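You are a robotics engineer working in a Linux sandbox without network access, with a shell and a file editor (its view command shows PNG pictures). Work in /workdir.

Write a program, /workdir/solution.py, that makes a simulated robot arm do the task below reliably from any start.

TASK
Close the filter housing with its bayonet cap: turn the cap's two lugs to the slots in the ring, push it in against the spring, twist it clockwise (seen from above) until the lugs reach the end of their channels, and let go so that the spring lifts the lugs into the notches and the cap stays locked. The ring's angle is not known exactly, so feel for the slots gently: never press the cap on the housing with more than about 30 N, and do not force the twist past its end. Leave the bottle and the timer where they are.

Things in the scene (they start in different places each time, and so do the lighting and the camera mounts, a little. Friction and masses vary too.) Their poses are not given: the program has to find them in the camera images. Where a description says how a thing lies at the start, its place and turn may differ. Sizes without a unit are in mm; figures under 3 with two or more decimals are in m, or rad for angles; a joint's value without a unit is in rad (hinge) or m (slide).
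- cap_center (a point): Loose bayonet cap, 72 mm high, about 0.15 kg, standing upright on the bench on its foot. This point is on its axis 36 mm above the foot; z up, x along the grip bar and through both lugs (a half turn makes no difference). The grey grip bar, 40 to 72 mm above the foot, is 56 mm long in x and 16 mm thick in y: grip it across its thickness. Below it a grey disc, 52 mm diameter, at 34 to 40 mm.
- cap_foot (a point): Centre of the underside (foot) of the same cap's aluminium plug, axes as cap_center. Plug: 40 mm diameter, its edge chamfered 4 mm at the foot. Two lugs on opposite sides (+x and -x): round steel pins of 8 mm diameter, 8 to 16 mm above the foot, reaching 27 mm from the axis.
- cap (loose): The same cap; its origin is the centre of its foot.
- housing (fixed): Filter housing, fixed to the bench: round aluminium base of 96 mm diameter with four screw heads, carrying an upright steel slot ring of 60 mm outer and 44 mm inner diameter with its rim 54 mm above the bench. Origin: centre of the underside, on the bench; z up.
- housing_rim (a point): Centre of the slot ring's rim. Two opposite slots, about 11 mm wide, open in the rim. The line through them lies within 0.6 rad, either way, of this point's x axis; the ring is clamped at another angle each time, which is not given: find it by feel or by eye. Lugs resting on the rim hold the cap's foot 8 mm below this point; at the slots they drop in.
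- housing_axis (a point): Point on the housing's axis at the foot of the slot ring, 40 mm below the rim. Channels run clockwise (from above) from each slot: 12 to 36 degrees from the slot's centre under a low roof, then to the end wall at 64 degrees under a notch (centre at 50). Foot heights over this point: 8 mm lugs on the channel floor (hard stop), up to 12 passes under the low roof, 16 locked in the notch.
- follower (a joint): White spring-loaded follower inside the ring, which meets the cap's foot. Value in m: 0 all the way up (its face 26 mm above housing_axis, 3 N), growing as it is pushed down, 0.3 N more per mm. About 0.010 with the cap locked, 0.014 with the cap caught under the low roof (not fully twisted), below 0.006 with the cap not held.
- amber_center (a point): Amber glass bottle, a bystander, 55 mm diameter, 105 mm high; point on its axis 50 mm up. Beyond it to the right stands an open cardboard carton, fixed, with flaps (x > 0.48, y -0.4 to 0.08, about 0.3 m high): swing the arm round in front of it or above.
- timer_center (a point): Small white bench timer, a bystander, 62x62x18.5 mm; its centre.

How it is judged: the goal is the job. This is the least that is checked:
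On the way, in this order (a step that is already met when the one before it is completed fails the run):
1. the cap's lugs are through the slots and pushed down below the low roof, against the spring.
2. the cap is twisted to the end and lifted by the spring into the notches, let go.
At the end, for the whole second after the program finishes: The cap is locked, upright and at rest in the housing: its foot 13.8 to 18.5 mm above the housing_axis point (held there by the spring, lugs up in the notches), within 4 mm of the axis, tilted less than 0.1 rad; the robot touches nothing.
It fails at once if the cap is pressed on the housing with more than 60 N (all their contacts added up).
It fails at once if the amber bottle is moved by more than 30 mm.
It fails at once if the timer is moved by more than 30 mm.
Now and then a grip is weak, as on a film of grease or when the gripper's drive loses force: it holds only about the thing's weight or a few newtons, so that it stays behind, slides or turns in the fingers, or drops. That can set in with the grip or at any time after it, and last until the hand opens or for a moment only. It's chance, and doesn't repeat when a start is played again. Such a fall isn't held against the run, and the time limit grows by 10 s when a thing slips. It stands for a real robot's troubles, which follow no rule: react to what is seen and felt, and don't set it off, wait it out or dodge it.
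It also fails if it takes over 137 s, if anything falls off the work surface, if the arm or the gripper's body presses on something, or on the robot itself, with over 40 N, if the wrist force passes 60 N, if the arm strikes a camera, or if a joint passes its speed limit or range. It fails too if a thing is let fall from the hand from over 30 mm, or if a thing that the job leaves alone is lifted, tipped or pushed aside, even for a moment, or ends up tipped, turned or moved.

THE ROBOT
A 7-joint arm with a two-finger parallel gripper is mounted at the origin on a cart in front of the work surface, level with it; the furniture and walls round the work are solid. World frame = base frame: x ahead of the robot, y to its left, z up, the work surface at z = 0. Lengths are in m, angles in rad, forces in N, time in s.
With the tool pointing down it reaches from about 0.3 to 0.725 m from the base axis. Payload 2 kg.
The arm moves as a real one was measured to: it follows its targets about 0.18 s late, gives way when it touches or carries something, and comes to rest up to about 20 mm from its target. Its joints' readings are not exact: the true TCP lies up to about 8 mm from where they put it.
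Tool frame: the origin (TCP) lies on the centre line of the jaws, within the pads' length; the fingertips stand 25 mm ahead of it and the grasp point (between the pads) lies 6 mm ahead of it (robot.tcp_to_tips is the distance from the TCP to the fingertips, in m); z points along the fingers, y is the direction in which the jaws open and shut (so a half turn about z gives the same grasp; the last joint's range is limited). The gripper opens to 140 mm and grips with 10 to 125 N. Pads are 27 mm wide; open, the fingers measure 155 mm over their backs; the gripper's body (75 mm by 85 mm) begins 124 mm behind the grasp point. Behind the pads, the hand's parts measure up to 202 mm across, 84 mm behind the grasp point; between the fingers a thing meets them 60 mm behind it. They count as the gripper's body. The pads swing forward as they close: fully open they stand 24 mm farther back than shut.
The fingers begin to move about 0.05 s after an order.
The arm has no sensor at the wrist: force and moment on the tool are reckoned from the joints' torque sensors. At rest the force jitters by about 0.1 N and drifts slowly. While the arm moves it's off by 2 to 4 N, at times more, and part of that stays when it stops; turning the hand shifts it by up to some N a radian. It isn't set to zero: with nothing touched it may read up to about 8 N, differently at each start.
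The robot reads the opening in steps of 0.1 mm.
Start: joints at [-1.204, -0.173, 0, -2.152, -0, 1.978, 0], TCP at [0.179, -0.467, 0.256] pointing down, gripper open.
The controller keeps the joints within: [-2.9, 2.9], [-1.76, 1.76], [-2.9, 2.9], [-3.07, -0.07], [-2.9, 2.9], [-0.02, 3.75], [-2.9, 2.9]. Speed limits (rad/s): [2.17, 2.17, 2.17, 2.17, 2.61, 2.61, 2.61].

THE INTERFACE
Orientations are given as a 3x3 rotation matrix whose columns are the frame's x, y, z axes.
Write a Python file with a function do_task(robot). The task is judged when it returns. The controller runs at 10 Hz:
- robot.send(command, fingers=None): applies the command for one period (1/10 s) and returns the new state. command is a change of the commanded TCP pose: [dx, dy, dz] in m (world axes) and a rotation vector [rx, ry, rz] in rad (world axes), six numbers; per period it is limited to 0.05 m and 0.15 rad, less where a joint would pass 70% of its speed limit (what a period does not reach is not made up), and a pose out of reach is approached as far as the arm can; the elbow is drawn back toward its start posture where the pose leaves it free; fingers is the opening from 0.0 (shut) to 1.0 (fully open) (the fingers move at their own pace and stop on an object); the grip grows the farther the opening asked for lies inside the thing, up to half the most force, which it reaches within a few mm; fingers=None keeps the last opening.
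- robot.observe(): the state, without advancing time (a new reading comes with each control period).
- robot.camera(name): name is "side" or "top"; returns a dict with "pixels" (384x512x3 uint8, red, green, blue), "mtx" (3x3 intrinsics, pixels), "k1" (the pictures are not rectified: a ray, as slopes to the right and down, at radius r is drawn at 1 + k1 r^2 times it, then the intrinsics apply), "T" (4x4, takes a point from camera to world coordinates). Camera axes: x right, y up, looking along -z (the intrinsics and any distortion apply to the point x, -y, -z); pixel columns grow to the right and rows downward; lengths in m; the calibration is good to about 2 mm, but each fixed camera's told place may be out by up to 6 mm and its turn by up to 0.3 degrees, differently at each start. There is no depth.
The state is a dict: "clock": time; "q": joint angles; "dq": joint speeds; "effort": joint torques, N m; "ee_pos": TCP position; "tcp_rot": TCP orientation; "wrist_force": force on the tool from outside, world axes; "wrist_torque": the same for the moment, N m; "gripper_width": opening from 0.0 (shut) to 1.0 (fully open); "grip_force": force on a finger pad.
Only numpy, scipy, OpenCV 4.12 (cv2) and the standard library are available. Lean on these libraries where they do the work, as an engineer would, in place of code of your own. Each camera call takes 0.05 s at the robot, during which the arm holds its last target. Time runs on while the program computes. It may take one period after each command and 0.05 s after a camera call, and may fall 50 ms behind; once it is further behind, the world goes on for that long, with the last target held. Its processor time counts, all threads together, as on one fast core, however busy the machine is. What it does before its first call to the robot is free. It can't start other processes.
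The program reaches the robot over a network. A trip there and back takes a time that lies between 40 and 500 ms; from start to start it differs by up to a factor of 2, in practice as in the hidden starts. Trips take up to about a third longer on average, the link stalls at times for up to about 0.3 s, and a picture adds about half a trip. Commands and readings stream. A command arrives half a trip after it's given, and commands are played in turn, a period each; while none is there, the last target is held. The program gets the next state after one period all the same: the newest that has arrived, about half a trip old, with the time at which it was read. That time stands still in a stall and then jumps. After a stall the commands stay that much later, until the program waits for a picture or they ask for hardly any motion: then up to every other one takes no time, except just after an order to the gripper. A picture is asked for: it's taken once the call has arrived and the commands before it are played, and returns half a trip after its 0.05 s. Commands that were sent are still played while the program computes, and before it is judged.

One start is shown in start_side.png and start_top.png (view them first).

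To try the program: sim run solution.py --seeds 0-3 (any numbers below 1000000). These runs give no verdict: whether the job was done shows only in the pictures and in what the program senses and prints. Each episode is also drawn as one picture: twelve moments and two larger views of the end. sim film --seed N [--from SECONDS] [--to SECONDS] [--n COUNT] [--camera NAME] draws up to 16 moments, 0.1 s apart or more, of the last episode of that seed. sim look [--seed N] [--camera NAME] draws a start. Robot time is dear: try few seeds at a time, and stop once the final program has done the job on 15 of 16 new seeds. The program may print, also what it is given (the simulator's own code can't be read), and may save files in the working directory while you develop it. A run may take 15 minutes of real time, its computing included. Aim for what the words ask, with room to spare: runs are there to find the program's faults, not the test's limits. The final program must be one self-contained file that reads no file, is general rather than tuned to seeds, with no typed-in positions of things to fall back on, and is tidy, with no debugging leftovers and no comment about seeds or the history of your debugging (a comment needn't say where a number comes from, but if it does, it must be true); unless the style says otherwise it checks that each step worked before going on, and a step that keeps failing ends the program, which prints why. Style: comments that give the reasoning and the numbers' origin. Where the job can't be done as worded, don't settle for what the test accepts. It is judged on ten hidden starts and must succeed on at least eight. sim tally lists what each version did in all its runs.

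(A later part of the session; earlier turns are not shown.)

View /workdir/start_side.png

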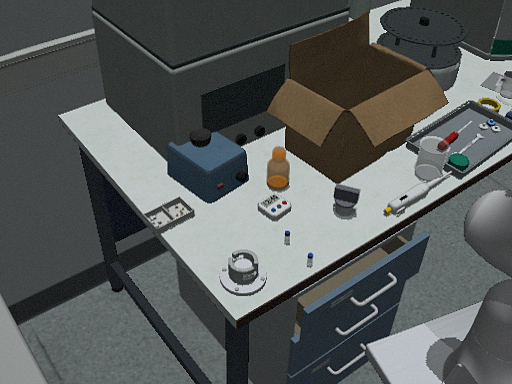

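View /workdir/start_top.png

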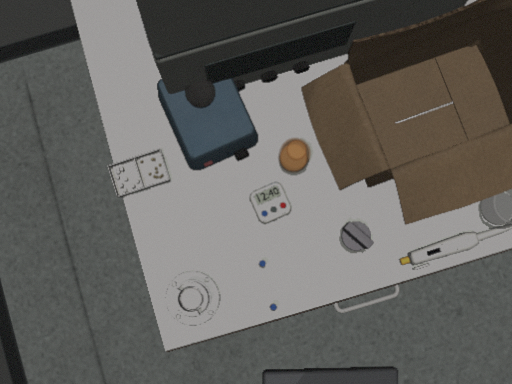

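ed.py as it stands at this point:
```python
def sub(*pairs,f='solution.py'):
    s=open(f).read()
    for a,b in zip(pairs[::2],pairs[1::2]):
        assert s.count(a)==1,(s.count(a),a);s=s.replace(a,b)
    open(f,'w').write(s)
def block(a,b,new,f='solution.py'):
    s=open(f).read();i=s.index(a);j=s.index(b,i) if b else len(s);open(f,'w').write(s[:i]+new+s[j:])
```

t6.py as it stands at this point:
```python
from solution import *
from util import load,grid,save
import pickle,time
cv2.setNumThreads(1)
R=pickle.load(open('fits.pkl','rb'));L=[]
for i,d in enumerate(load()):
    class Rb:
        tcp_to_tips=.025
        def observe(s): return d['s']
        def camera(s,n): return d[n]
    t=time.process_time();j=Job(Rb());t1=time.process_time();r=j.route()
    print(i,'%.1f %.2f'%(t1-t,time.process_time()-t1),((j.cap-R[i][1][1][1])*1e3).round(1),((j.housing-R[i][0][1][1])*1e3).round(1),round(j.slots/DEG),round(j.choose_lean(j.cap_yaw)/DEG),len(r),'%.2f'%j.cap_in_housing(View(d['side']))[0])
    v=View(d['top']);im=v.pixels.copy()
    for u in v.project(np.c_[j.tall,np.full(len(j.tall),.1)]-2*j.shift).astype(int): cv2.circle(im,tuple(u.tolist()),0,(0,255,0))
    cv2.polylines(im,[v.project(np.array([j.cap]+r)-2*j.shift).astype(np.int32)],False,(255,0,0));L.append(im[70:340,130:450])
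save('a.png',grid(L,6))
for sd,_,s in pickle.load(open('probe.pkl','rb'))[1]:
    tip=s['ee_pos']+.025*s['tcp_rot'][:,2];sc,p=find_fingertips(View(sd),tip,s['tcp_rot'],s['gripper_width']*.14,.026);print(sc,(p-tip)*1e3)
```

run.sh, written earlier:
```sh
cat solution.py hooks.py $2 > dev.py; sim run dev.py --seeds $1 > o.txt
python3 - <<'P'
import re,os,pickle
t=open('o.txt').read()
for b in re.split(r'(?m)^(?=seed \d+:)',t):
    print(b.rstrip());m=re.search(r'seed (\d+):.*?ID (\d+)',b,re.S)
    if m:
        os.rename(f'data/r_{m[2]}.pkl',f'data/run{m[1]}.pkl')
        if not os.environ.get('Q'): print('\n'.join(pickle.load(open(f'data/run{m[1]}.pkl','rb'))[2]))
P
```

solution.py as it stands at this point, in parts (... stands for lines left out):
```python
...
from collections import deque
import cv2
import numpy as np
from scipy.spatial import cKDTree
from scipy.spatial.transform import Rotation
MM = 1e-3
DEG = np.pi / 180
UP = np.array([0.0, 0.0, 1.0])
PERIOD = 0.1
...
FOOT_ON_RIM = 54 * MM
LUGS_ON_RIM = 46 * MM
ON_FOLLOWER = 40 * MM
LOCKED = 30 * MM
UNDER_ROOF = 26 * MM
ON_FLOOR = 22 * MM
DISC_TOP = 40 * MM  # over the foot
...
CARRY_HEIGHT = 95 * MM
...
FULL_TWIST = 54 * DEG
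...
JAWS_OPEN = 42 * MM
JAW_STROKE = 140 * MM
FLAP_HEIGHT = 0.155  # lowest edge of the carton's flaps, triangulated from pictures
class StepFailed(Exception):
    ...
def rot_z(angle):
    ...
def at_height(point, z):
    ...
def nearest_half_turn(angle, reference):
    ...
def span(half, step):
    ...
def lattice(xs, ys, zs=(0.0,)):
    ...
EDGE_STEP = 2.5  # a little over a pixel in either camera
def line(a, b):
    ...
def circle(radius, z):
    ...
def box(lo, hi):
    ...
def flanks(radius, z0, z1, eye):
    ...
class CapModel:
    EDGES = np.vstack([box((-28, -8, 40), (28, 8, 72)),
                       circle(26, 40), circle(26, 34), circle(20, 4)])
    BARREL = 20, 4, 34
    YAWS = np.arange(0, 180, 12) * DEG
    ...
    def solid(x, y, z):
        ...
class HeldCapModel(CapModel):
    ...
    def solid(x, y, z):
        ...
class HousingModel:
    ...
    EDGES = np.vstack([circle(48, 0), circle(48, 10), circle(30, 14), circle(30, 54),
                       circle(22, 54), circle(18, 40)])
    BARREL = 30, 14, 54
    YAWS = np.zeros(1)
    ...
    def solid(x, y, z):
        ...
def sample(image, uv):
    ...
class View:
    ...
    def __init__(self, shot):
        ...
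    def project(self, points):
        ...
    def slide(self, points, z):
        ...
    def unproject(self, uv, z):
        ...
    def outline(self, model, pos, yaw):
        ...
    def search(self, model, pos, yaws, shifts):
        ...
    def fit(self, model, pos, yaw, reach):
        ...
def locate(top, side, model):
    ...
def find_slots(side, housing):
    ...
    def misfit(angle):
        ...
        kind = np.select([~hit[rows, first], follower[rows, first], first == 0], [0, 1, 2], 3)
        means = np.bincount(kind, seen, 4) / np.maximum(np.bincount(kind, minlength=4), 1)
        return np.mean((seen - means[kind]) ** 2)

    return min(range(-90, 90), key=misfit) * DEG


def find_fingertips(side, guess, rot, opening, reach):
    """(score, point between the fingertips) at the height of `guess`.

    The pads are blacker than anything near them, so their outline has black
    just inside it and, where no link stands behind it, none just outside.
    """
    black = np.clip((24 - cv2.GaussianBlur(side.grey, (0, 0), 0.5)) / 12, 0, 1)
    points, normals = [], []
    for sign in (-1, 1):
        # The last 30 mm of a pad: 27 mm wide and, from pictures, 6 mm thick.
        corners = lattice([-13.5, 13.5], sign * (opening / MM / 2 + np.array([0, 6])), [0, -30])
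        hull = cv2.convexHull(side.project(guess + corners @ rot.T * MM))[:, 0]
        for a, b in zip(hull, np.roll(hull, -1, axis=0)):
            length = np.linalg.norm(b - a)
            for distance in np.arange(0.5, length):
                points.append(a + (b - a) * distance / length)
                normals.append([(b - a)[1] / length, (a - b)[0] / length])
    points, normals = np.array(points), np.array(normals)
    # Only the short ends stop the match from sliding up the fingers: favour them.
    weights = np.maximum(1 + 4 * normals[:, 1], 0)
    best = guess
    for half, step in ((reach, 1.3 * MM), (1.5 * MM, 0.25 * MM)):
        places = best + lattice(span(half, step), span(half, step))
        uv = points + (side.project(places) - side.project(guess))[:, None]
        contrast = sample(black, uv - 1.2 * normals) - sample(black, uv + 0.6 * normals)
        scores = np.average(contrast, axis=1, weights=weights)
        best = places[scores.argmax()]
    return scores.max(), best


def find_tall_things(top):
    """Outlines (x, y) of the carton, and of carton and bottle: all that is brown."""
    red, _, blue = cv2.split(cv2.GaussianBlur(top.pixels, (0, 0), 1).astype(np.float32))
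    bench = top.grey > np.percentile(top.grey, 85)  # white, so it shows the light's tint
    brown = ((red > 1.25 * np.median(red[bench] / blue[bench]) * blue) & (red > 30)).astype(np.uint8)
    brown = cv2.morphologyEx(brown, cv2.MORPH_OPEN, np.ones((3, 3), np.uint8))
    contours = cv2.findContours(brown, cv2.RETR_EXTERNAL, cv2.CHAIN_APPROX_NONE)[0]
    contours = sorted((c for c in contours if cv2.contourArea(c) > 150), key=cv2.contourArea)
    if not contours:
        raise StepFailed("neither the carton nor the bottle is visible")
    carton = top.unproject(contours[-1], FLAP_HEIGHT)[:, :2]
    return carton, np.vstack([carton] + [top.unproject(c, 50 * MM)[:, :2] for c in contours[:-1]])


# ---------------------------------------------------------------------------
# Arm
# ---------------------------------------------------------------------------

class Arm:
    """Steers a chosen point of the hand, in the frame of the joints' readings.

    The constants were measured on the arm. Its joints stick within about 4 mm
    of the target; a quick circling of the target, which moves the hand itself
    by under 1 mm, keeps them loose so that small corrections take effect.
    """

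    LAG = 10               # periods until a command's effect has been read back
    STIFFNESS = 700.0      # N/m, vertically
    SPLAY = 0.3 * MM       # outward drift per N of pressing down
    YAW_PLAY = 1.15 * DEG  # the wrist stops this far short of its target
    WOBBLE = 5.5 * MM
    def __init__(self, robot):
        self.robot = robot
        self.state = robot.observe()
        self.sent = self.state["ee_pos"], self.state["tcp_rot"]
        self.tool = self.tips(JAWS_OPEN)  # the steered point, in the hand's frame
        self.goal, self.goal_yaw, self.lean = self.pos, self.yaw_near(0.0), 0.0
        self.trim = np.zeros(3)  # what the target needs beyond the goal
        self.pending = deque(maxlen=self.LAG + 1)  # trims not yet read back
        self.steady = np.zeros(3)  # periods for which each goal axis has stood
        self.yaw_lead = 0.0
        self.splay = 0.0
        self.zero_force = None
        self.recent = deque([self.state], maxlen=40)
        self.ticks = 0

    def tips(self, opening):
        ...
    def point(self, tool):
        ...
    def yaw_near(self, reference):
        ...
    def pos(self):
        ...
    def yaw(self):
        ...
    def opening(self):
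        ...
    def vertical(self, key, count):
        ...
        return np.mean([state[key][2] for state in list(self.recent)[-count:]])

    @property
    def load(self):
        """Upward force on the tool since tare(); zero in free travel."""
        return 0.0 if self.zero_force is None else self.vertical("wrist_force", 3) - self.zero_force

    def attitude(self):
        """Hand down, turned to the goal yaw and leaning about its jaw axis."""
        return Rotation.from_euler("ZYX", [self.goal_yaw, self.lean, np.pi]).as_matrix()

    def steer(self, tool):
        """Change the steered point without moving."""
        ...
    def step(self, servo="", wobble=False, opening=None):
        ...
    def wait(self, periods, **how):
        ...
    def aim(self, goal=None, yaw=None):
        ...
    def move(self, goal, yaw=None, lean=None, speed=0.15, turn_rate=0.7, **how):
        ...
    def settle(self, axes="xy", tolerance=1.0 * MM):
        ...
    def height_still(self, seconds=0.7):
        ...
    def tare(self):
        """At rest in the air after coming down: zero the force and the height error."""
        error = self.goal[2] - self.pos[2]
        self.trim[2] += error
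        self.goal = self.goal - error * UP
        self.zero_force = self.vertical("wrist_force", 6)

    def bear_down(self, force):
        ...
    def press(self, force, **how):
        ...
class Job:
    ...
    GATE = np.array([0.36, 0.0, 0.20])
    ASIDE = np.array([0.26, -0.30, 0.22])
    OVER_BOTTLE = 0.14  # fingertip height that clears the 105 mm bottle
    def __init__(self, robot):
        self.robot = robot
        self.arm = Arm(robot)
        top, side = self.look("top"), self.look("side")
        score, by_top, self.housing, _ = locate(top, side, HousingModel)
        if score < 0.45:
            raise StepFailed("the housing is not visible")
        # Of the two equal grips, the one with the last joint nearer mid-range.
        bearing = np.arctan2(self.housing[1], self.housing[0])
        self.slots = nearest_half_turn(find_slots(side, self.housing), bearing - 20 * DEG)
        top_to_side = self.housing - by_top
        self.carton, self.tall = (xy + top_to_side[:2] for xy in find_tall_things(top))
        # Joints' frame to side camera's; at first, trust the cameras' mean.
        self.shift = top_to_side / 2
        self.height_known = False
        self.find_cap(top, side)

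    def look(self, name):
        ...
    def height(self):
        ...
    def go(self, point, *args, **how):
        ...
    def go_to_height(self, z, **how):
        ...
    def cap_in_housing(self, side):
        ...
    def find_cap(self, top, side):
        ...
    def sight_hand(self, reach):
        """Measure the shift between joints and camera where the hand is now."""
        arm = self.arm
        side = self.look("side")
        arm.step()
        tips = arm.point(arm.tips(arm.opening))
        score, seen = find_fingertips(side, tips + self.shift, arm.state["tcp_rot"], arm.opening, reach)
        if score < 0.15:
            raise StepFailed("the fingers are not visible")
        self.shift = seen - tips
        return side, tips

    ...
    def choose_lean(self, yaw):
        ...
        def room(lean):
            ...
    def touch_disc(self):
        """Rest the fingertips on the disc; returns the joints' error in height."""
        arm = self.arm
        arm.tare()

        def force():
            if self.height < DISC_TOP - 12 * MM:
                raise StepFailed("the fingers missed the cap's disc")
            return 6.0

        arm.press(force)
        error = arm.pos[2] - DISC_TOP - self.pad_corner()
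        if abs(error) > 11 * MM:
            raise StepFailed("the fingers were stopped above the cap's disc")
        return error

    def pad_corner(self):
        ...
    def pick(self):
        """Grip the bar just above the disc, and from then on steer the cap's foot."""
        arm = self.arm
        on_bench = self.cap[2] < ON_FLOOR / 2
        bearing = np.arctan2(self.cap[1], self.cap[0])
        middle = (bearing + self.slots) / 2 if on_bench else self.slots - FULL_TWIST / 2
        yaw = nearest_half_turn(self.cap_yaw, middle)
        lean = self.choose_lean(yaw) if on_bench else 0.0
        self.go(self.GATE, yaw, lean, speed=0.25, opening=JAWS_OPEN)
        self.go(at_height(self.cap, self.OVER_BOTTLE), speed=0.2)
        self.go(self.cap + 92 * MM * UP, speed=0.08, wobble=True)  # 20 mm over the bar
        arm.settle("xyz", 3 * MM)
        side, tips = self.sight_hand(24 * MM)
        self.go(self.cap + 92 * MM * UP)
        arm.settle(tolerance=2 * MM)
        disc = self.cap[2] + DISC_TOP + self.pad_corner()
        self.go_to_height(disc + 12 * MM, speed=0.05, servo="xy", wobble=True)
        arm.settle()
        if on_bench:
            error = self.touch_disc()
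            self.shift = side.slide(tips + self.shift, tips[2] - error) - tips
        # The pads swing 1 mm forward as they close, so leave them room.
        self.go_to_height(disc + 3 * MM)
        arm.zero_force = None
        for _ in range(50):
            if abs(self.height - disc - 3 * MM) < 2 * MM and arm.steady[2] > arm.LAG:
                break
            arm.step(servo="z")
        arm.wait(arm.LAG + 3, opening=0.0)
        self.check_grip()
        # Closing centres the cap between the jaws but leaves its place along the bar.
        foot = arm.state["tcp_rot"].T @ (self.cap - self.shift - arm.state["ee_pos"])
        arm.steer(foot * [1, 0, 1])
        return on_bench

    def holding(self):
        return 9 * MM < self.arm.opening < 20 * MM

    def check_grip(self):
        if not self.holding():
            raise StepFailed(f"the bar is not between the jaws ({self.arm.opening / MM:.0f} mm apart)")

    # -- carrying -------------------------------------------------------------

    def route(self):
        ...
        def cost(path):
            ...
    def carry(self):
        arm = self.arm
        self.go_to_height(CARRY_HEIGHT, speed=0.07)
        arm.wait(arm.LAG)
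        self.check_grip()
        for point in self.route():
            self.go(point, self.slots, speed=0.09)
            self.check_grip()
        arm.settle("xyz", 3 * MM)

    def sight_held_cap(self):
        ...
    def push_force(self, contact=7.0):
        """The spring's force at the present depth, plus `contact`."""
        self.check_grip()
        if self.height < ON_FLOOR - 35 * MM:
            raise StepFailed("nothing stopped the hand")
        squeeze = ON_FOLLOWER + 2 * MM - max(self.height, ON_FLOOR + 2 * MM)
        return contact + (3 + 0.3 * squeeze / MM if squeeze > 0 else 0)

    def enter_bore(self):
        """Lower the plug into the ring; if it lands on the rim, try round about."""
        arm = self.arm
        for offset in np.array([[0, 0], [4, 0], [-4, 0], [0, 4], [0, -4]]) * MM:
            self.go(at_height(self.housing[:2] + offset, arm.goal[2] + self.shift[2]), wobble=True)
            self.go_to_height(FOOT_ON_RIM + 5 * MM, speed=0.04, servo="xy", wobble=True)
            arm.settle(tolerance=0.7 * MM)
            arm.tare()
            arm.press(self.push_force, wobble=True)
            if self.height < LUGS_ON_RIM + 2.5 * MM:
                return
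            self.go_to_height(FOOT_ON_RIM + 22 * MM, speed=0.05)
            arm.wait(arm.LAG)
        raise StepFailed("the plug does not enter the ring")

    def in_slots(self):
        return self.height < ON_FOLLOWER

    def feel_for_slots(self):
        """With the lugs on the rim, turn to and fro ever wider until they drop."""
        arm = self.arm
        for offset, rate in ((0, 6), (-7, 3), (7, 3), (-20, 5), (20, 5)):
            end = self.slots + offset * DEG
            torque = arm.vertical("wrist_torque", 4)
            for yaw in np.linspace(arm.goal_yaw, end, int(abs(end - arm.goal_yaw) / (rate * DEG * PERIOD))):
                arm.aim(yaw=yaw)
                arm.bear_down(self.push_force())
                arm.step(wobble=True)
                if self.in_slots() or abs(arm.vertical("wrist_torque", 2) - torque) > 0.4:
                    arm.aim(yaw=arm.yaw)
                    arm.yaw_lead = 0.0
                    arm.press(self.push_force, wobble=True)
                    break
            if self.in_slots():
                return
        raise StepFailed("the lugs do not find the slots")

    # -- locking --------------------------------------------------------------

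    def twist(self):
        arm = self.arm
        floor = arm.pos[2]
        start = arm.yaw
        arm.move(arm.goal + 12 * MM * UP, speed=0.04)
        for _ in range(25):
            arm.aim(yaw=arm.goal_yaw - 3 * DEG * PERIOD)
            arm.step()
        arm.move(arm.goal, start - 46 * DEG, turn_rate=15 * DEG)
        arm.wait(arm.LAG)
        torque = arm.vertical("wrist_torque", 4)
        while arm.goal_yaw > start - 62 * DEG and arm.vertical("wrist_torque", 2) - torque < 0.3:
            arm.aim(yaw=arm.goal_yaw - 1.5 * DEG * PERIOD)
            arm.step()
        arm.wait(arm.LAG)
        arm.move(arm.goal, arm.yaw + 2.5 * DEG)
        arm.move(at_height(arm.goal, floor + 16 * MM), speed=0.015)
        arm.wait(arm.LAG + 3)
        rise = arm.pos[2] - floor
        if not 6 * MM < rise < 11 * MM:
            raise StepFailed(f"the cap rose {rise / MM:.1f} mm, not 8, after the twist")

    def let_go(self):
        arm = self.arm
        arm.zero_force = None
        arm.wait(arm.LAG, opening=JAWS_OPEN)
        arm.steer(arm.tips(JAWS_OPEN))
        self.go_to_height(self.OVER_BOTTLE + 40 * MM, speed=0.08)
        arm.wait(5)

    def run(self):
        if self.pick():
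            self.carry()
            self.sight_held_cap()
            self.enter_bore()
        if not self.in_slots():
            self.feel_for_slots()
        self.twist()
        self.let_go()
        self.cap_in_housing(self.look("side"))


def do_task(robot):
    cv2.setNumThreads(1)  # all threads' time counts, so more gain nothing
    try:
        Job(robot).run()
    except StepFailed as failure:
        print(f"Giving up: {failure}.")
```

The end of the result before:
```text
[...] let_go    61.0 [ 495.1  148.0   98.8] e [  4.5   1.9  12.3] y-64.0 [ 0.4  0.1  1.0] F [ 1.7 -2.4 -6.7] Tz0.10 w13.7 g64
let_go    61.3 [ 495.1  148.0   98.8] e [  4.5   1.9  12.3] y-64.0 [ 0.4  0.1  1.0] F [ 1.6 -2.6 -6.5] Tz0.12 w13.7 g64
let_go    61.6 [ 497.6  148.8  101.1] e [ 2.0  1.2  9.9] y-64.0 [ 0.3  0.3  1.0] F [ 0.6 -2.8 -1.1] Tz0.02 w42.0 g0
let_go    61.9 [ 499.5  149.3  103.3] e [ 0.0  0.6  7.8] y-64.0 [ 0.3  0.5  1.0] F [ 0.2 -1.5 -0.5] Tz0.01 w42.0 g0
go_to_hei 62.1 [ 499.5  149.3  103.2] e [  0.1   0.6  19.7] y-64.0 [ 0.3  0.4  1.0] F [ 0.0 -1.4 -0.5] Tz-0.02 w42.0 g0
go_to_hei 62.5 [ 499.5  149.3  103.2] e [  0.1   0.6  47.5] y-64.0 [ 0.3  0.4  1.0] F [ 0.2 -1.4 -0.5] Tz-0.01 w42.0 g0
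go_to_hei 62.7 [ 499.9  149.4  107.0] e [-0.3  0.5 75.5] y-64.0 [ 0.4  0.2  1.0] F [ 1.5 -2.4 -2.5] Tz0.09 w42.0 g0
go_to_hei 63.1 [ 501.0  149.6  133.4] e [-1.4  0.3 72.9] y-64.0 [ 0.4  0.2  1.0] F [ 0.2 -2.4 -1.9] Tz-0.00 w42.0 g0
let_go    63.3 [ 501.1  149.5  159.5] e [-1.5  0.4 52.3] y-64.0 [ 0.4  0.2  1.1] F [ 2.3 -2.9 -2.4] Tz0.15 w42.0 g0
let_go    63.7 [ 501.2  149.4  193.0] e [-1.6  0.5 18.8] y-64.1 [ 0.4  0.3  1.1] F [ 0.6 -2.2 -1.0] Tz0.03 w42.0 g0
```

```bash
cd /workdir; python3 - <<'E'
from ed import *
block("def find_fingertips","def find_tall_things",'''def find_fingertips(side, guess, rot, opening, reach):
    """(score up to 1, point between the fingertips) at the height of `guess`.

    The pads are blacker than anything near them. They are ray-cast into a
    template of black and not black, which is then moved over the picture.
    """
    black = np.clip((20 - cv2.GaussianBlur(side.grey, (0, 0), 0.4)) / 6, -1, 1)
    ahead = rot.T @ (guess - side.eye) / np.linalg.norm(guess - side.eye)
    across = np.cross(ahead, UP) / np.hypot(*ahead[:2])
    grid = span(45, 1.0)
    screen = lattice(grid, grid) @ np.array([across, np.cross(ahead, across), ahead])
    x, y, z = screen.T[:, :, None] + ahead[:, None, None] * span(60, 1.0)
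    x, y, back = abs(x), abs(y) - opening / MM / 2, -z
    # A pad is 27 mm wide; its taper and the room the links take are from pictures.
    pads = (x < 13.5) & (y > 0) & (y < 5 + 0.12 * back) & (back > 0)
    links = (x < 24) & (y < 30) & (back > 45)
    bar = (x < 28) & (y < 0) & (back > 0) & (back < 30) & (opening < JAWS_OPEN / 2)
    kinds = np.select([links, pads, bar], [1, 2, 3], 0)
    nearest = kinds[np.arange(len(screen)), (kinds > 0).argmax(axis=1)]
    inside = nearest == 2
    near = cv2.dilate(inside.reshape(len(grid), -1).astype(np.uint8), np.ones((13, 13), np.uint8))
    used = (near.ravel() > 0) & (nearest != 1)
    points = side.project(guess + screen[used] @ rot.T * MM)
    template = np.where(inside[used], 1.0, -1.0)
    best = guess
    for half, step in ((reach, 1.5 * MM), (1.5 * MM, 0.25 * MM)):
        places = best + lattice(span(half, step), span(half, step))
        moved = side.project(places) - side.project(guess)
        scores = (sample(black, points + moved[:, None]) * template).mean(axis=1)
        best = places[scores.argmax()]
    return scores.max(), best


''')
sub("        self.zero_force = None\n        self.recent","        self.zero_force, self.zero_torque = None, 0.0\n        self.recent",
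"    WOBBLE = 5.5","    Z_PLAY = 7 * MM        # lost motion between going down and going up\n    WOBBLE = 5.5",
"    def attitude(self):",'''    @property
    def torque(self):
        """Moment on the tool since tare(), anticlockwise seen from above."""
        return self.vertical("wrist_torque", 2) - self.zero_torque

    def attitude(self):''',
'''        self.zero_force = self.vertical("wrist_force", 6)
''','''        self.zero_force = self.vertical("wrist_force", 8)
        self.zero_torque = self.vertical("wrist_torque", 8)

    def unwind(self):
        """Stop turning: take back what was commanded beyond the present yaw."""
        self.goal_yaw, self.yaw_lead = self.yaw, 0.0
''',
"zero the force and the height error","zero the loads and the height error",
"        self.height_known = False\n","        self.carrying = False  # whether only the grip holds the cap up\n",
"""        self.go(self.GATE, yaw, lean, speed=0.25, opening=JAWS_OPEN)
        self.go(at_height(self.cap, self.OVER_BOTTLE), speed=0.2)
        self.go(self.cap + 92 * MM * UP, speed=0.08, wobble=True)  # 20 mm over the bar
        arm.settle("xyz", 3 * MM)
        side, tips = self.sight_hand(24 * MM)
        self.go(self.cap + 92 * MM * UP)
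        arm.settle(tolerance=2 * MM)
""","""        if on_bench or arm.goal[1] < self.ASIDE[1] / 2:
            self.go(self.GATE, yaw, lean, speed=0.25, opening=JAWS_OPEN)
        hover = self.cap + 100 * MM * UP  # over the bar even if the arm sags 20 mm
        self.go(at_height(hover, max(hover[2], self.OVER_BOTTLE)), yaw, lean, speed=0.2)
        self.go(hover, speed=0.08)
        arm.wait(4)
        side, tips = self.sight_hand(24 * MM)
        self.go(hover)
        arm.settle("xyz", 3 * MM)
""",
"""            error = self.touch_disc()
            self.shift = side.slide(tips + self.shift, tips[2] - error) - tips
""","""            # With their true height known, the picture fixes the tips in 3D.
            error = self.touch_disc()
            self.shift = side.slide(tips + self.shift, tips[2] - error) - tips
            arm.trim[2] += arm.Z_PLAY
""",
"""        arm.wait(arm.LAG + 3, opening=0.0)
        self.check_grip()
""","""        arm.wait(arm.LAG + 3, opening=0.0)
        if self.grip_weak():
            self.regrip()
        self.check_grip()
""",
"    def check_grip(self):",'''    def grip_weak(self):
        """A sound grip reads about 60 N."""
        return self.arm.state["grip_force"] < 20

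    def regrip(self):
        """Open a little and close again; the fingertips keep the disc down meanwhile."""
        self.arm.wait(6, opening=32 * MM)
        self.arm.wait(self.arm.LAG + 3, opening=0.0)

    def check_grip(self):''',
"""        arm = self.arm
        self.go_to_height(CARRY_HEIGHT, speed=0.07)
""","""        arm = self.arm
        self.carrying = True
        self.go_to_height(CARRY_HEIGHT, speed=0.07)
""",
"""            self.check_grip()
        arm.settle("xyz", 3 * MM)
""",'''            self.check_grip()
        arm.wait(4)

    def set_down(self):
        """Take the cap back to where it stood."""
        self.go_to_height(CARRY_HEIGHT, speed=0.07)
        for point in self.route()[-2::-1] + [at_height(self.cap, CARRY_HEIGHT)]:
            self.go(point, nearest_half_turn(self.cap_yaw, self.arm.goal_yaw), speed=0.09)
        self.go_to_height(35 * MM, speed=0.06)
        self.arm.wait(self.arm.LAG + 3)
        self.arm.tare()
        self.arm.press(lambda: 8.0)
''',
"        self.check_grip()\n        side, _ = self.sight_hand(9 * MM)\n","        self.check_grip()\n        side, _ = self.sight_hand(9 * MM)\n        self.check_grip()\n")
block("    def enter_bore","def do_task",'''    def enter_bore(self):
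        """Lower the plug into the ring; if it lands on the rim, try round about."""
        arm = self.arm
        # Play and chamfer take up 6 mm, so three tries 5 mm out cover the surroundings.
        for offset in np.array([[0, 0], [5, 0], [-2.5, 4.3], [-2.5, -4.3]]) * MM:
            self.sight_held_cap()
            self.go(at_height(self.housing[:2] + offset, arm.goal[2] + self.shift[2]))
            self.go_to_height(FOOT_ON_RIM + 5 * MM, speed=0.04, servo="xy", wobble=True)
            arm.settle(tolerance=0.7 * MM)
            arm.tare()
            arm.press(self.push_force, wobble=True)
            if self.height < LUGS_ON_RIM + 2 * MM:
                self.carrying = False
                return
            arm.zero_force = None
            self.go_to_height(CARRY_HEIGHT, speed=0.06)
            arm.wait(4)
        raise StepFailed("the plug does not enter the ring")

    def below_roof(self):
        return self.height < UNDER_ROOF - 0.5 * MM

    def feel_for_slots(self):
        """Bearing down lightly, turn to and fro ever wider until the lugs go down."""
        arm = self.arm
        for offset in np.array([0, -8, 8, -30, 30]) * DEG:
            way = np.sign(self.slots + offset - arm.goal_yaw)
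            level = self.height
            # 0.3 N m is 12 N on the lugs: they have met a slot's wall.
            while (self.slots + offset - arm.goal_yaw) * way > 0 and arm.torque * way > -0.3:
                rate = 2.5 * DEG if abs(arm.goal_yaw - self.slots) < 12 * DEG else 5 * DEG
                arm.aim(yaw=arm.goal_yaw + way * rate * PERIOD)
                arm.bear_down(self.push_force())
                arm.step(wobble=True)
                if self.height < level - 2 * MM:
                    if self.sink():
                        return
                    level = self.height
            if offset and self.sink():
                return
        raise StepFailed("the lugs do not go down the slots")

    def sink(self):
        """Stop turning and push; returns whether the lugs went all the way down."""
        self.arm.unwind()
        self.arm.press(lambda: self.push_force(contact=11.0), wobble=True)
        return self.below_roof()

    # -- locking --------------------------------------------------------------

    def creep(self, end):
        """Turn slowly clockwise to `end`; returns whether a wall stopped the lugs.

        Against a wall the moment grows 0.2 N m per degree (measured) and is read
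        up to a second late, so it peaks near 0.5 N m: 20 N on the two lugs.
        """
        arm = self.arm
        free_lag = arm.yaw - arm.goal_yaw if arm.yaw_lead < 0 else 0.0
        least = arm.torque
        while arm.goal_yaw > end and not self.grip_weak():
            arm.aim(yaw=arm.goal_yaw - 1.5 * DEG * PERIOD)
            arm.step()
            least = min(least, arm.torque)
            if arm.torque > least + 0.2:
                # The moment's reading wanders; a real wall also holds the wrist back.
                arm.wait(arm.LAG)
                if arm.yaw - arm.goal_yaw > np.clip(free_lag, 0, 0.4 * DEG) + 0.45 * DEG:
                    return True
                least = arm.torque
        return False

    def twist(self):
        """Turn the lugs along the channel floor until the end wall is felt."""
        arm = self.arm
        # Keep just enough push to hold the spring down.
        arm.move(at_height(arm.goal, arm.pos[2] - 10 * MM), speed=0.04)
        # Lugs that are too high would meet the roof's edge within a few degrees.
        if self.creep(self.slots - 6 * DEG):
            raise StepFailed("the lugs do not pass under the low roof")
        for attempt in range(3):
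            arm.move(arm.goal, self.slots - FULL_TWIST + 8 * DEG, turn_rate=15 * DEG)
            arm.wait(arm.LAG + 2)
            if attempt or self.grip_weak():
                self.regrip()
            self.check_grip()
            if self.creep(self.slots - FULL_TWIST - 6 * DEG):
                # Back off the wall towards the notch's centre, so the lugs rise freely.
                arm.move(arm.goal, arm.yaw + 2.5 * DEG)
                return
        raise StepFailed("the end of the channels is not felt")

    def ease_up(self):
        """Take the push off gradually, so the spring lifts the cap without a snap."""
        self.go_to_height(self.height + LOCKED - ON_FLOOR + self.arm.Z_PLAY / 2, speed=0.015)
        self.arm.wait(self.arm.LAG)

    def let_go(self):
        arm = self.arm
        arm.wait(arm.LAG, opening=JAWS_OPEN)
        arm.zero_force = None
        self.carrying = False
        arm.steer(arm.tips(JAWS_OPEN))
        self.go_to_height(self.OVER_BOTTLE + 40 * MM, speed=0.08)
        arm.wait(4)

    def cap_locked(self):
        """Seen with the hand away: is the cap held at the notches' height and angle?"""
        score, foot, yaw = self.cap_in_housing(self.look("side"))
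        notch = self.slots - 50 * DEG
        return (score > 0.5 and abs(foot[2] - LOCKED) < 2.6 * MM
                and abs(nearest_half_turn(yaw, notch) - notch) < 10 * DEG)

    # -- the whole ------------------------------------------------------------

    def fit_cap(self):
        """Take the cap from where it stands, on the bench or in the ring, to the notches."""
        arm = self.arm
        if self.pick():
            self.carry()
            self.enter_bore()
        else:
            arm.tare()
            arm.press(self.push_force, wobble=True)
        if not self.below_roof():
            self.feel_for_slots()
        if not ON_FLOOR / 2 < self.cap[2] < ON_FOLLOWER - 5 * MM:
            self.slots = arm.yaw  # the lugs have just come down the slots: this is exact
        self.twist()
        self.ease_up()

    def run(self):
        arm = self.arm
        for tries_left in (3, 2, 1, 0):
            trouble = "the cap is not seen locked in the notches"
            try:
                self.fit_cap()
            except StepFailed as failure:
                trouble = str(failure)
                arm.unwind()
                if self.carrying and self.holding():
                    arm.zero_force = None
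                    self.set_down()
            self.let_go()
            if self.cap_locked():
                print("The cap is locked.")
                return
            # Even from inside the ring, another try takes over half a minute.
            if not tries_left or arm.state["clock"] > 105:
                raise StepFailed(trouble)
            print(f"Trying again: {trouble}.")
            self.go(self.GATE, speed=0.2)
            self.go(self.ASIDE, -30 * DEG, 0.0, speed=0.25)
            arm.wait(4)
            self.find_cap(self.look("top"), self.look("side"))


''')
E
OMP_NUM_THREADS=1 python3 t6.py | tail -6;  bash run.sh 2-5
```

```text
0.8680294051402085 [-8.  -5.5  0. ]
0.8561813424974032 [-7.  -6.5  0. ]
0.886225044553538 [-10.    -5.25   0.  ]
0.8900732984786923 [-10.5  -5.    0. ]
0.8241598982234706 [-10.5  -2.    0. ]
0.8536944451533394 [-10.75  -4.     0.  ]

seed 2: ran (61.42 s, 2.09 s of it while the program computed)
  peaks (forces smoothed over 0.04 s; joint_speed as a share of its limit): {'wrist_N': 21.16, 'joint_speed': 0.25}
  printed:
    The cap is locked.
    ID 4405570
  1.5 locate (0.9501, [460.3  70.6   0. ], [461.5  78.9   0. ], 0.0000)
  1.6 find_slots 0.1571
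  3.2 locate (0.9664, [412.8 253.6   0. ], [411.1 261.9   0. ], 1.5184)
  3.3 cap_in_housing (0.2580, [460.5  77.9  22. ], 0.4363) h231.1 yaw-69.0 F0.0 shift[0.6 4.2 0. ] tool[ 0.   0.  23.7] rel[-282.1 -540.2]
  3.3 choose_lean 0.0000 h231.1 yaw-69.0 F0.0 shift[0.6 4.2 0. ] tool[ 0.   0.  23.7] rel[-282.1 -540.2]
 10.8 find_fingertips (0.8932, [401.8 264.   99. ])
 10.8 sight_hand (, [405.2 258.6  99. ]) h99.0 yaw88.9 F0.0 shift[-3.4  5.4  0. ] tool[ 0.   0.  23.7] rel[-59.7 185.1]
 17.7 touch_disc 0.0029 h42.9 yaw88.4 F3.7 shift[-3.4  5.4  0. ] tool[ 0.   0.  23.7] rel[-48. 184.]
 20.2 pick True h-0.1 yaw88.4 F0.0 shift[-0.8  4.2 -2.9] tool[-1.5 -0.  67.3] rel[-43.9 182.8]
 25.3 carry  h94.5 yaw14.5 F0.0 shift[-0.8  4.2 -2.9] tool[-1.5 -0.  67.3] rel[ 6.6 18.1]
 26.2 find_fingertips (0.8325, [472.4  88.1 136.7])
 26.2 sight_hand (, [473.   79.4 139.7]) h94.5 yaw8.7 F0.0 shift[-0.6  8.7 -2.9] tool[-1.5 -0.  67.3] rel[9.2 9.5]
 26.2 sight_held_cap  h94.5 yaw8.7 F0.0 shift[-0.6  8.7 -2.9] tool[-2.   1.  67.2] rel[8.9 8.5]
 33.9 enter_bore  h38.7 yaw8.2 F3.0 shift[-0.6  8.7 -2.9] tool[-2.   1.  67.2] rel[1.8 0.1]
 36.7 feel_for_slots  h21.0 yaw8.2 F17.7 shift[-0.6  8.7 -2.9] tool[-2.   1.  67.2] rel[2.2 0.4]
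 41.3 creep False h21.3 yaw3.7 F10.1 shift[-0.6  8.7 -2.9] tool[-2.   1.  67.2] rel[2.4 0.6]
 53.4 creep True h21.3 yaw-45.7 F11.6 shift[-0.6  8.7 -2.9] tool[-2.   1.  67.2] rel[ 1.2 -0.3]
 53.6 twist  h21.3 yaw-45.7 F11.6 shift[-0.6  8.7 -2.9] tool[-2.   1.  67.2] rel[ 1.2 -0.3]
 56.2 ease_up  h29.0 yaw-43.2 F1.3 shift[-0.6  8.7 -2.9] tool[-2.   1.  67.2] rel[ 1.3 -0.4]
 59.0 let_go  h163.4 yaw-43.2 F0.0 shift[-0.6  8.7 -2.9] tool[ 0.   0.  23.7] rel[10.9  0.2]
 59.8 cap_in_housing (0.7752, [462.5  77.9  28.5], 2.3736) h163.4 yaw-43.2 F0.0 shift[-0.6  8.7 -2.9] tool[ 0.   0.  23.7] rel[10.9  0.2]
seed 3: ran (58.51 s, 2.08 s of it while the program computed)
  peaks (forces smoothed over 0.04 s; joint_speed as a share of its limit): {'wrist_N': 11.59, 'joint_speed': 0.4}
  printed:
    The cap is locked.
    ID 4558073
  1.0 locate (1.0334, [478.6 271.1   0. ], [482.6 273.7   0. ], 0.0000)
  1.1 find_slots -0.3840
  2.6 locate (1.0299, [482.5  -8.    0. ], [484.5  -9.7   0. ], 1.0734)
  2.8 cap_in_housing (0.1704, [481.6 272.7  22. ], 0.6807) h231.1 yaw-69.0 F0.0 shift[2.  1.3 0. ] tool[ 0.   0.  23.7] rel[-301.8 -737.8]
  2.8 choose_lean 0.3142 h231.1 yaw-69.0 F0.0 shift[2.  1.3 0. ] tool[ 0.   0.  23.7] rel[-301.8 -737.8]
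  8.6 find_fingertips (0.8443, [474.6 -11.6  98.3])
  8.6 sight_hand (, [478.1  -7.9  98.3]) h98.3 yaw63.1 F0.0 shift[-3.5 -3.7  0. ] tool[ 0.   0.  23.7] rel[  -8.  -285.3]
 15.4 touch_disc 0.0021 h46.3 yaw62.9 F3.1 shift[-3.5 -3.7  0. ] tool[ 0.   0.  23.7] rel[   2.9 -284.2]
 17.9 pick True h-0.1 yaw62.9 F0.0 shift[-1.4 -5.3 -2.1] tool[13.8 -0.  69.5] rel[   6.7 -285.8]
 25.8 carry  h96.7 yaw-22.0 F0.0 shift[-1.4 -5.3 -2.1] tool[13.8 -0.  69.5] rel[  5.7 -11.3]
 26.4 find_fingertips (0.6638, [489.2 265.3 143.6])
 26.4 sight_hand (, [490.5 269.1 145.7]) h97.0 yaw-22.0 F0.0 shift[-1.4 -3.8 -2.1] tool[13.8 -0.  69.5] rel[ 6.8 -8.5]
 26.4 sight_held_cap  h97.0 yaw-22.0 F0.0 shift[-1.4 -3.8 -2.1] tool[15.7 -0.  68.9] rel[ 8.7 -9.3]
 35.8 enter_bore  h20.2 yaw-23.5 F12.0 shift[-1.4 -3.8 -2.1] tool[15.7 -0.  68.9] rel[ 2.1 -0.2]
 41.3 creep False h21.0 yaw-28.1 F8.9 shift[-1.4 -3.8 -2.1] tool[15.7 -0.  68.9] rel[2.3 1.3]
 50.9 creep True h20.9 yaw-75.3 F8.9 shift[-1.4 -3.8 -2.1] tool[15.7 -0.  68.9] rel[0.2 1. ]
 51.1 twist  h20.9 yaw-75.3 F8.9 shift[-1.4 -3.8 -2.1] tool[15.7 -0.  68.9] rel[0.1 1. ]
 53.7 ease_up  h28.8 yaw-72.4 F-0.5 shift[-1.4 -3.8 -2.1] tool[15.7 -0.  68.9] rel[0.5 1.8]
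 56.5 let_go  h176.7 yaw-70.9 F0.0 shift[-1.4 -3.8 -2.1] tool[ 0.   0.  23.7] rel[4.2 9.6]
 57.1 cap_in_housing (0.6786, [483.6 274.7  28. ], 1.9373) h176.7 yaw-70.9 F0.0 shift[-1.4 -3.8 -2.1] tool[ 0.   0.  23.7] rel[4.2 9.6]
seed 4: ran (57.37 s, 7.0 s of it while the program computed)
  peaks (forces smoothed over 0.04 s; joint_speed as a share of its limit): {'wrist_N': 1.84, 'joint_speed': 0.33}
  printed:
    Trying again: the fingers are not visible.
    Trying again: the fingers are not visible.
    Trying again: the fingers are not visible.
    Giving up: the fingers are not visible.
    ID 4564752
  1.2 locate (0.8117, [402.  294.2   0. ], [400.  291.9   0. ], 0.0000)
  1.3 find_slots 0.0349
  2.7 locate (1.0658, [487.2 162.5   0. ], [487.5 162.2   0. ], 0.8203)
  2.8 cap_in_housing (0.1850, [399.  290.9  22. ], 0.2094) h231.1 yaw-69.0 F0.0 shift[-1.  -1.2  0. ] tool[ 0.   0.  23.7] rel[-222.2 -758.5]
  2.8 choose_lean 0.0000 h231.1 yaw-69.0 F0.0 shift[-1.  -1.2  0. ] tool[ 0.   0.  23.7] rel[-222.2 -758.5]
  8.8 find_fingertips (0.0010, [501.5 178.8  98.5])
 11.4 let_go  h167.4 yaw49.0 F0.0 shift[-1.  -1.2  0. ] tool[ 0.   0.  23.7] rel[  88.9 -127.9]
 12.0 cap_in_housing (0.1714, [399.  290.9  22. ], 0.6109) h167.4 yaw49.0 F0.0 shift[-1.  -1.2  0. ] tool[ 0.   0.  23.7] rel[  88.9 -127.9]
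 18.2 locate (1.0607, [486.9 162.2   0. ], [487.5 162.2   0. ], 0.8116)
 18.3 cap_in_housing (0.1823, [399.  290.9  22. ], 2.7925) h216.4 yaw-28.3 F0.0 shift[-1.  -1.2  0. ] tool[ 0.   0.  23.7] rel[-142.4 -579. ]
 18.3 choose_lean 0.0000 h216.4 yaw-28.3 F0.0 shift[-1.  -1.2  0. ] tool[ 0.   0.  23.7] rel[-142.4 -579. ]
 23.3 find_fingertips (0.0195, [482.4 149.8  98.4])
 26.0 let_go  h169.1 yaw48.6 F0.0 shift[-1.  -1.2  0. ] tool[ 0.   0.  23.7] rel[  88.7 -127.2]
 26.6 cap_in_housing (0.1773, [399.  290.9  22. ], 0.2094) h169.1 yaw48.6 F0.0 shift[-1.  -1.2  0. ] tool[ 0.   0.  23.7] rel[  88.7 -127.2]
 32.8 locate (1.0688, [487.2 162.5   0. ], [487.5 162.2   0. ], 0.8203)
 33.0 cap_in_housing (0.1868, [399.  290.9  22. ], 0.2094) h216.4 yaw-28.6 F0.0 shift[-1.  -1.2  0. ] tool[ 0.   0.  23.7] rel[-142.9 -580.2]
 33.0 choose_lean 0.0000 h216.4 yaw-28.6 F0.0 shift[-1.  -1.2  0. ] tool[ 0.   0.  23.7] rel[-142.9 -580.2]
 38.1 find_fingertips (-0.0027, [507.2 175.   98.4])
 40.7 let_go  h168.5 yaw49.1 F0.0 shift[-1.  -1.2  0. ] tool[ 0.   0.  23.7] rel[  88.7 -127.2]
 41.3 cap_in_housing (0.1625, [399.  290.9  22. ], 0.6109) h168.5 yaw49.1 F0.0 shift[-1.  -1.2  0. ] tool[ 0.   0.  23.7] rel[  88.7 -127.2]
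 47.5 locate (1.0645, [486.9 162.2   0. ], [487.5 162.2   0. ], 0.8116)
 47.6 cap_in_housing (0.1690, [399.  290.9  22. ], 0.2094) h216.4 yaw-28.3 F0.0 shift[-1.  -1.2  0. ] tool[ 0.   0.  23.7] rel[-142.5 -579.2]
 47.6 choose_lean 0.0000 h216.4 yaw-28.3 F0.0 shift[-1.  -1.2  0. ] tool[ 0.   0.  23.7] rel[-142.5 -579.2]
 52.7 find_fingertips (0.0268, [508.7 160.8  98.4])
 55.3 let_go  h169.1 yaw48.6 F0.0 shift[-1.  -1.2  0. ] tool[ 0.   0.  23.7] rel[  88.7 -127.2]
 55.9 cap_in_housing (0.1698, [399.  290.9  22. ], 0.2094) h169.1 yaw48.6 F0.0 shift[-1.  -1.2  0. ] tool[ 0.   0.  23.7] rel[  88.7 -127.2]
seed 5: ran (61.13 s, 2.12 s of it while the program computed)
  peaks (forces smoothed over 0.04 s; joint_speed as a share of its limit): {'wrist_N': 13.52, 'joint_speed': 0.28}
  printed:
    The cap is locked.
    ID 4308943
seed 2 drawn, picture: /workdir/pics/film_37_2.png
seed 3 drawn, picture: /workdir/pics/film_37_3.png
seed 4 drawn, picture: /workdir/pics/film_37_4.png
seed 5 drawn, picture: /workdir/pics/film_37_5.png
4 run
  1.6 locate (0.8090, [494.6 183.9   0. ], [493.7 183.9   0. ], 0.0000)
  1.7 find_slots -0.8203
  3.2 locate (1.1100, [415.7 300.9   0. ], [414.3 302.    0. ], 2.2340)
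  3.3 cap_in_housing (0.2359, [494.7 184.9  27. ], 1.6930) h231.1 yaw-69.0 F0.0 shift[-0.5  0.   0. ] tool[ 0.   0.  23.7] rel[-315.3 -649.3]
  3.3 choose_lean 0.0000 h231.1 yaw-69.0 F0.0 shift[-0.5  0.   0. ] tool[ 0.   0.  23.7] rel[-315.3 -649.3]
  9.3 find_fingertips (0.8163, [403.6 297.4  99. ])
  9.3 sight_hand (, [409.3 301.4  99. ]) h99.0 yaw-50.1 F0.0 shift[-5.7 -4.   0. ] tool[ 0.   0.  23.7] rel[-90.1 113.5]
 16.1 touch_disc 0.0032 h43.2 yaw-50.3 F6.4 shift[-5.7 -4.   0. ] tool[ 0.   0.  23.7] rel[-76.6 118.5]
 18.7 pick True h-0.0 yaw-50.3 F0.0 shift[-2.8 -5.2 -3.2] tool[-5.6  0.  68.6] rel[-74.3 122.3]
 23.4 carry  h97.3 yaw-47.3 F0.0 shift[-2.8 -5.2 -3.2] tool[-5.6  0.  68.6] rel[-4.4 10.3]
 24.2 find_fingertips (0.8398, [497.8 183.1 140.2])
 24.2 sight_hand (, [502.1 186.3 143.4]) h96.5 yaw-46.9 F0.0 shift[-4.3 -3.2 -3.2] tool[-5.6  0.  68.6] rel[0.7 3.1]
 24.2 sight_held_cap  h96.5 yaw-46.9 F0.0 shift[-4.3 -3.2 -3.2] tool[-4.1 -0.5 68.6] rel[2.1 2.3]
 34.8 enter_bore  h18.1 yaw-46.7 F13.5 shift[-4.3 -3.2 -3.2] tool[-4.1 -0.5 68.6] rel[ 1.8 -1.2]
 40.0 creep False h18.3 yaw-51.5 F8.7 shift[-4.3 -3.2 -3.2] tool[-4.1 -0.5 68.6] rel[ 2.2 -0.8]
 53.0 creep True h18.4 yaw-102.4 F10.4 shift[-4.3 -3.2 -3.2] tool[-4.1 -0.5 68.6] rel[ 2.  -0.1]
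 53.2 twist  h18.4 yaw-102.4 F10.3 shift[-4.3 -3.2 -3.2] tool[-4.1 -0.5 68.6] rel[ 2.  -0.1]
 55.8 ease_up  h26.7 yaw-99.8 F2.4 shift[-4.3 -3.2 -3.2] tool[-4.1 -0.5 68.6] rel[2.2 0.3]
 58.7 let_go  h163.5 yaw-99.8 F0.0 shift[-4.3 -3.2 -3.2] tool[ 0.   0.  23.7] rel[ 4.9 -1.8]
 59.6 cap_in_housing (0.8421, [494.7 184.9  29. ], 1.4312) h163.5 yaw-99.8 F0.0 shift[-4.3 -3.2 -3.2] tool[ 0.   0.  23.7] rel[ 4.9 -1.8]
```

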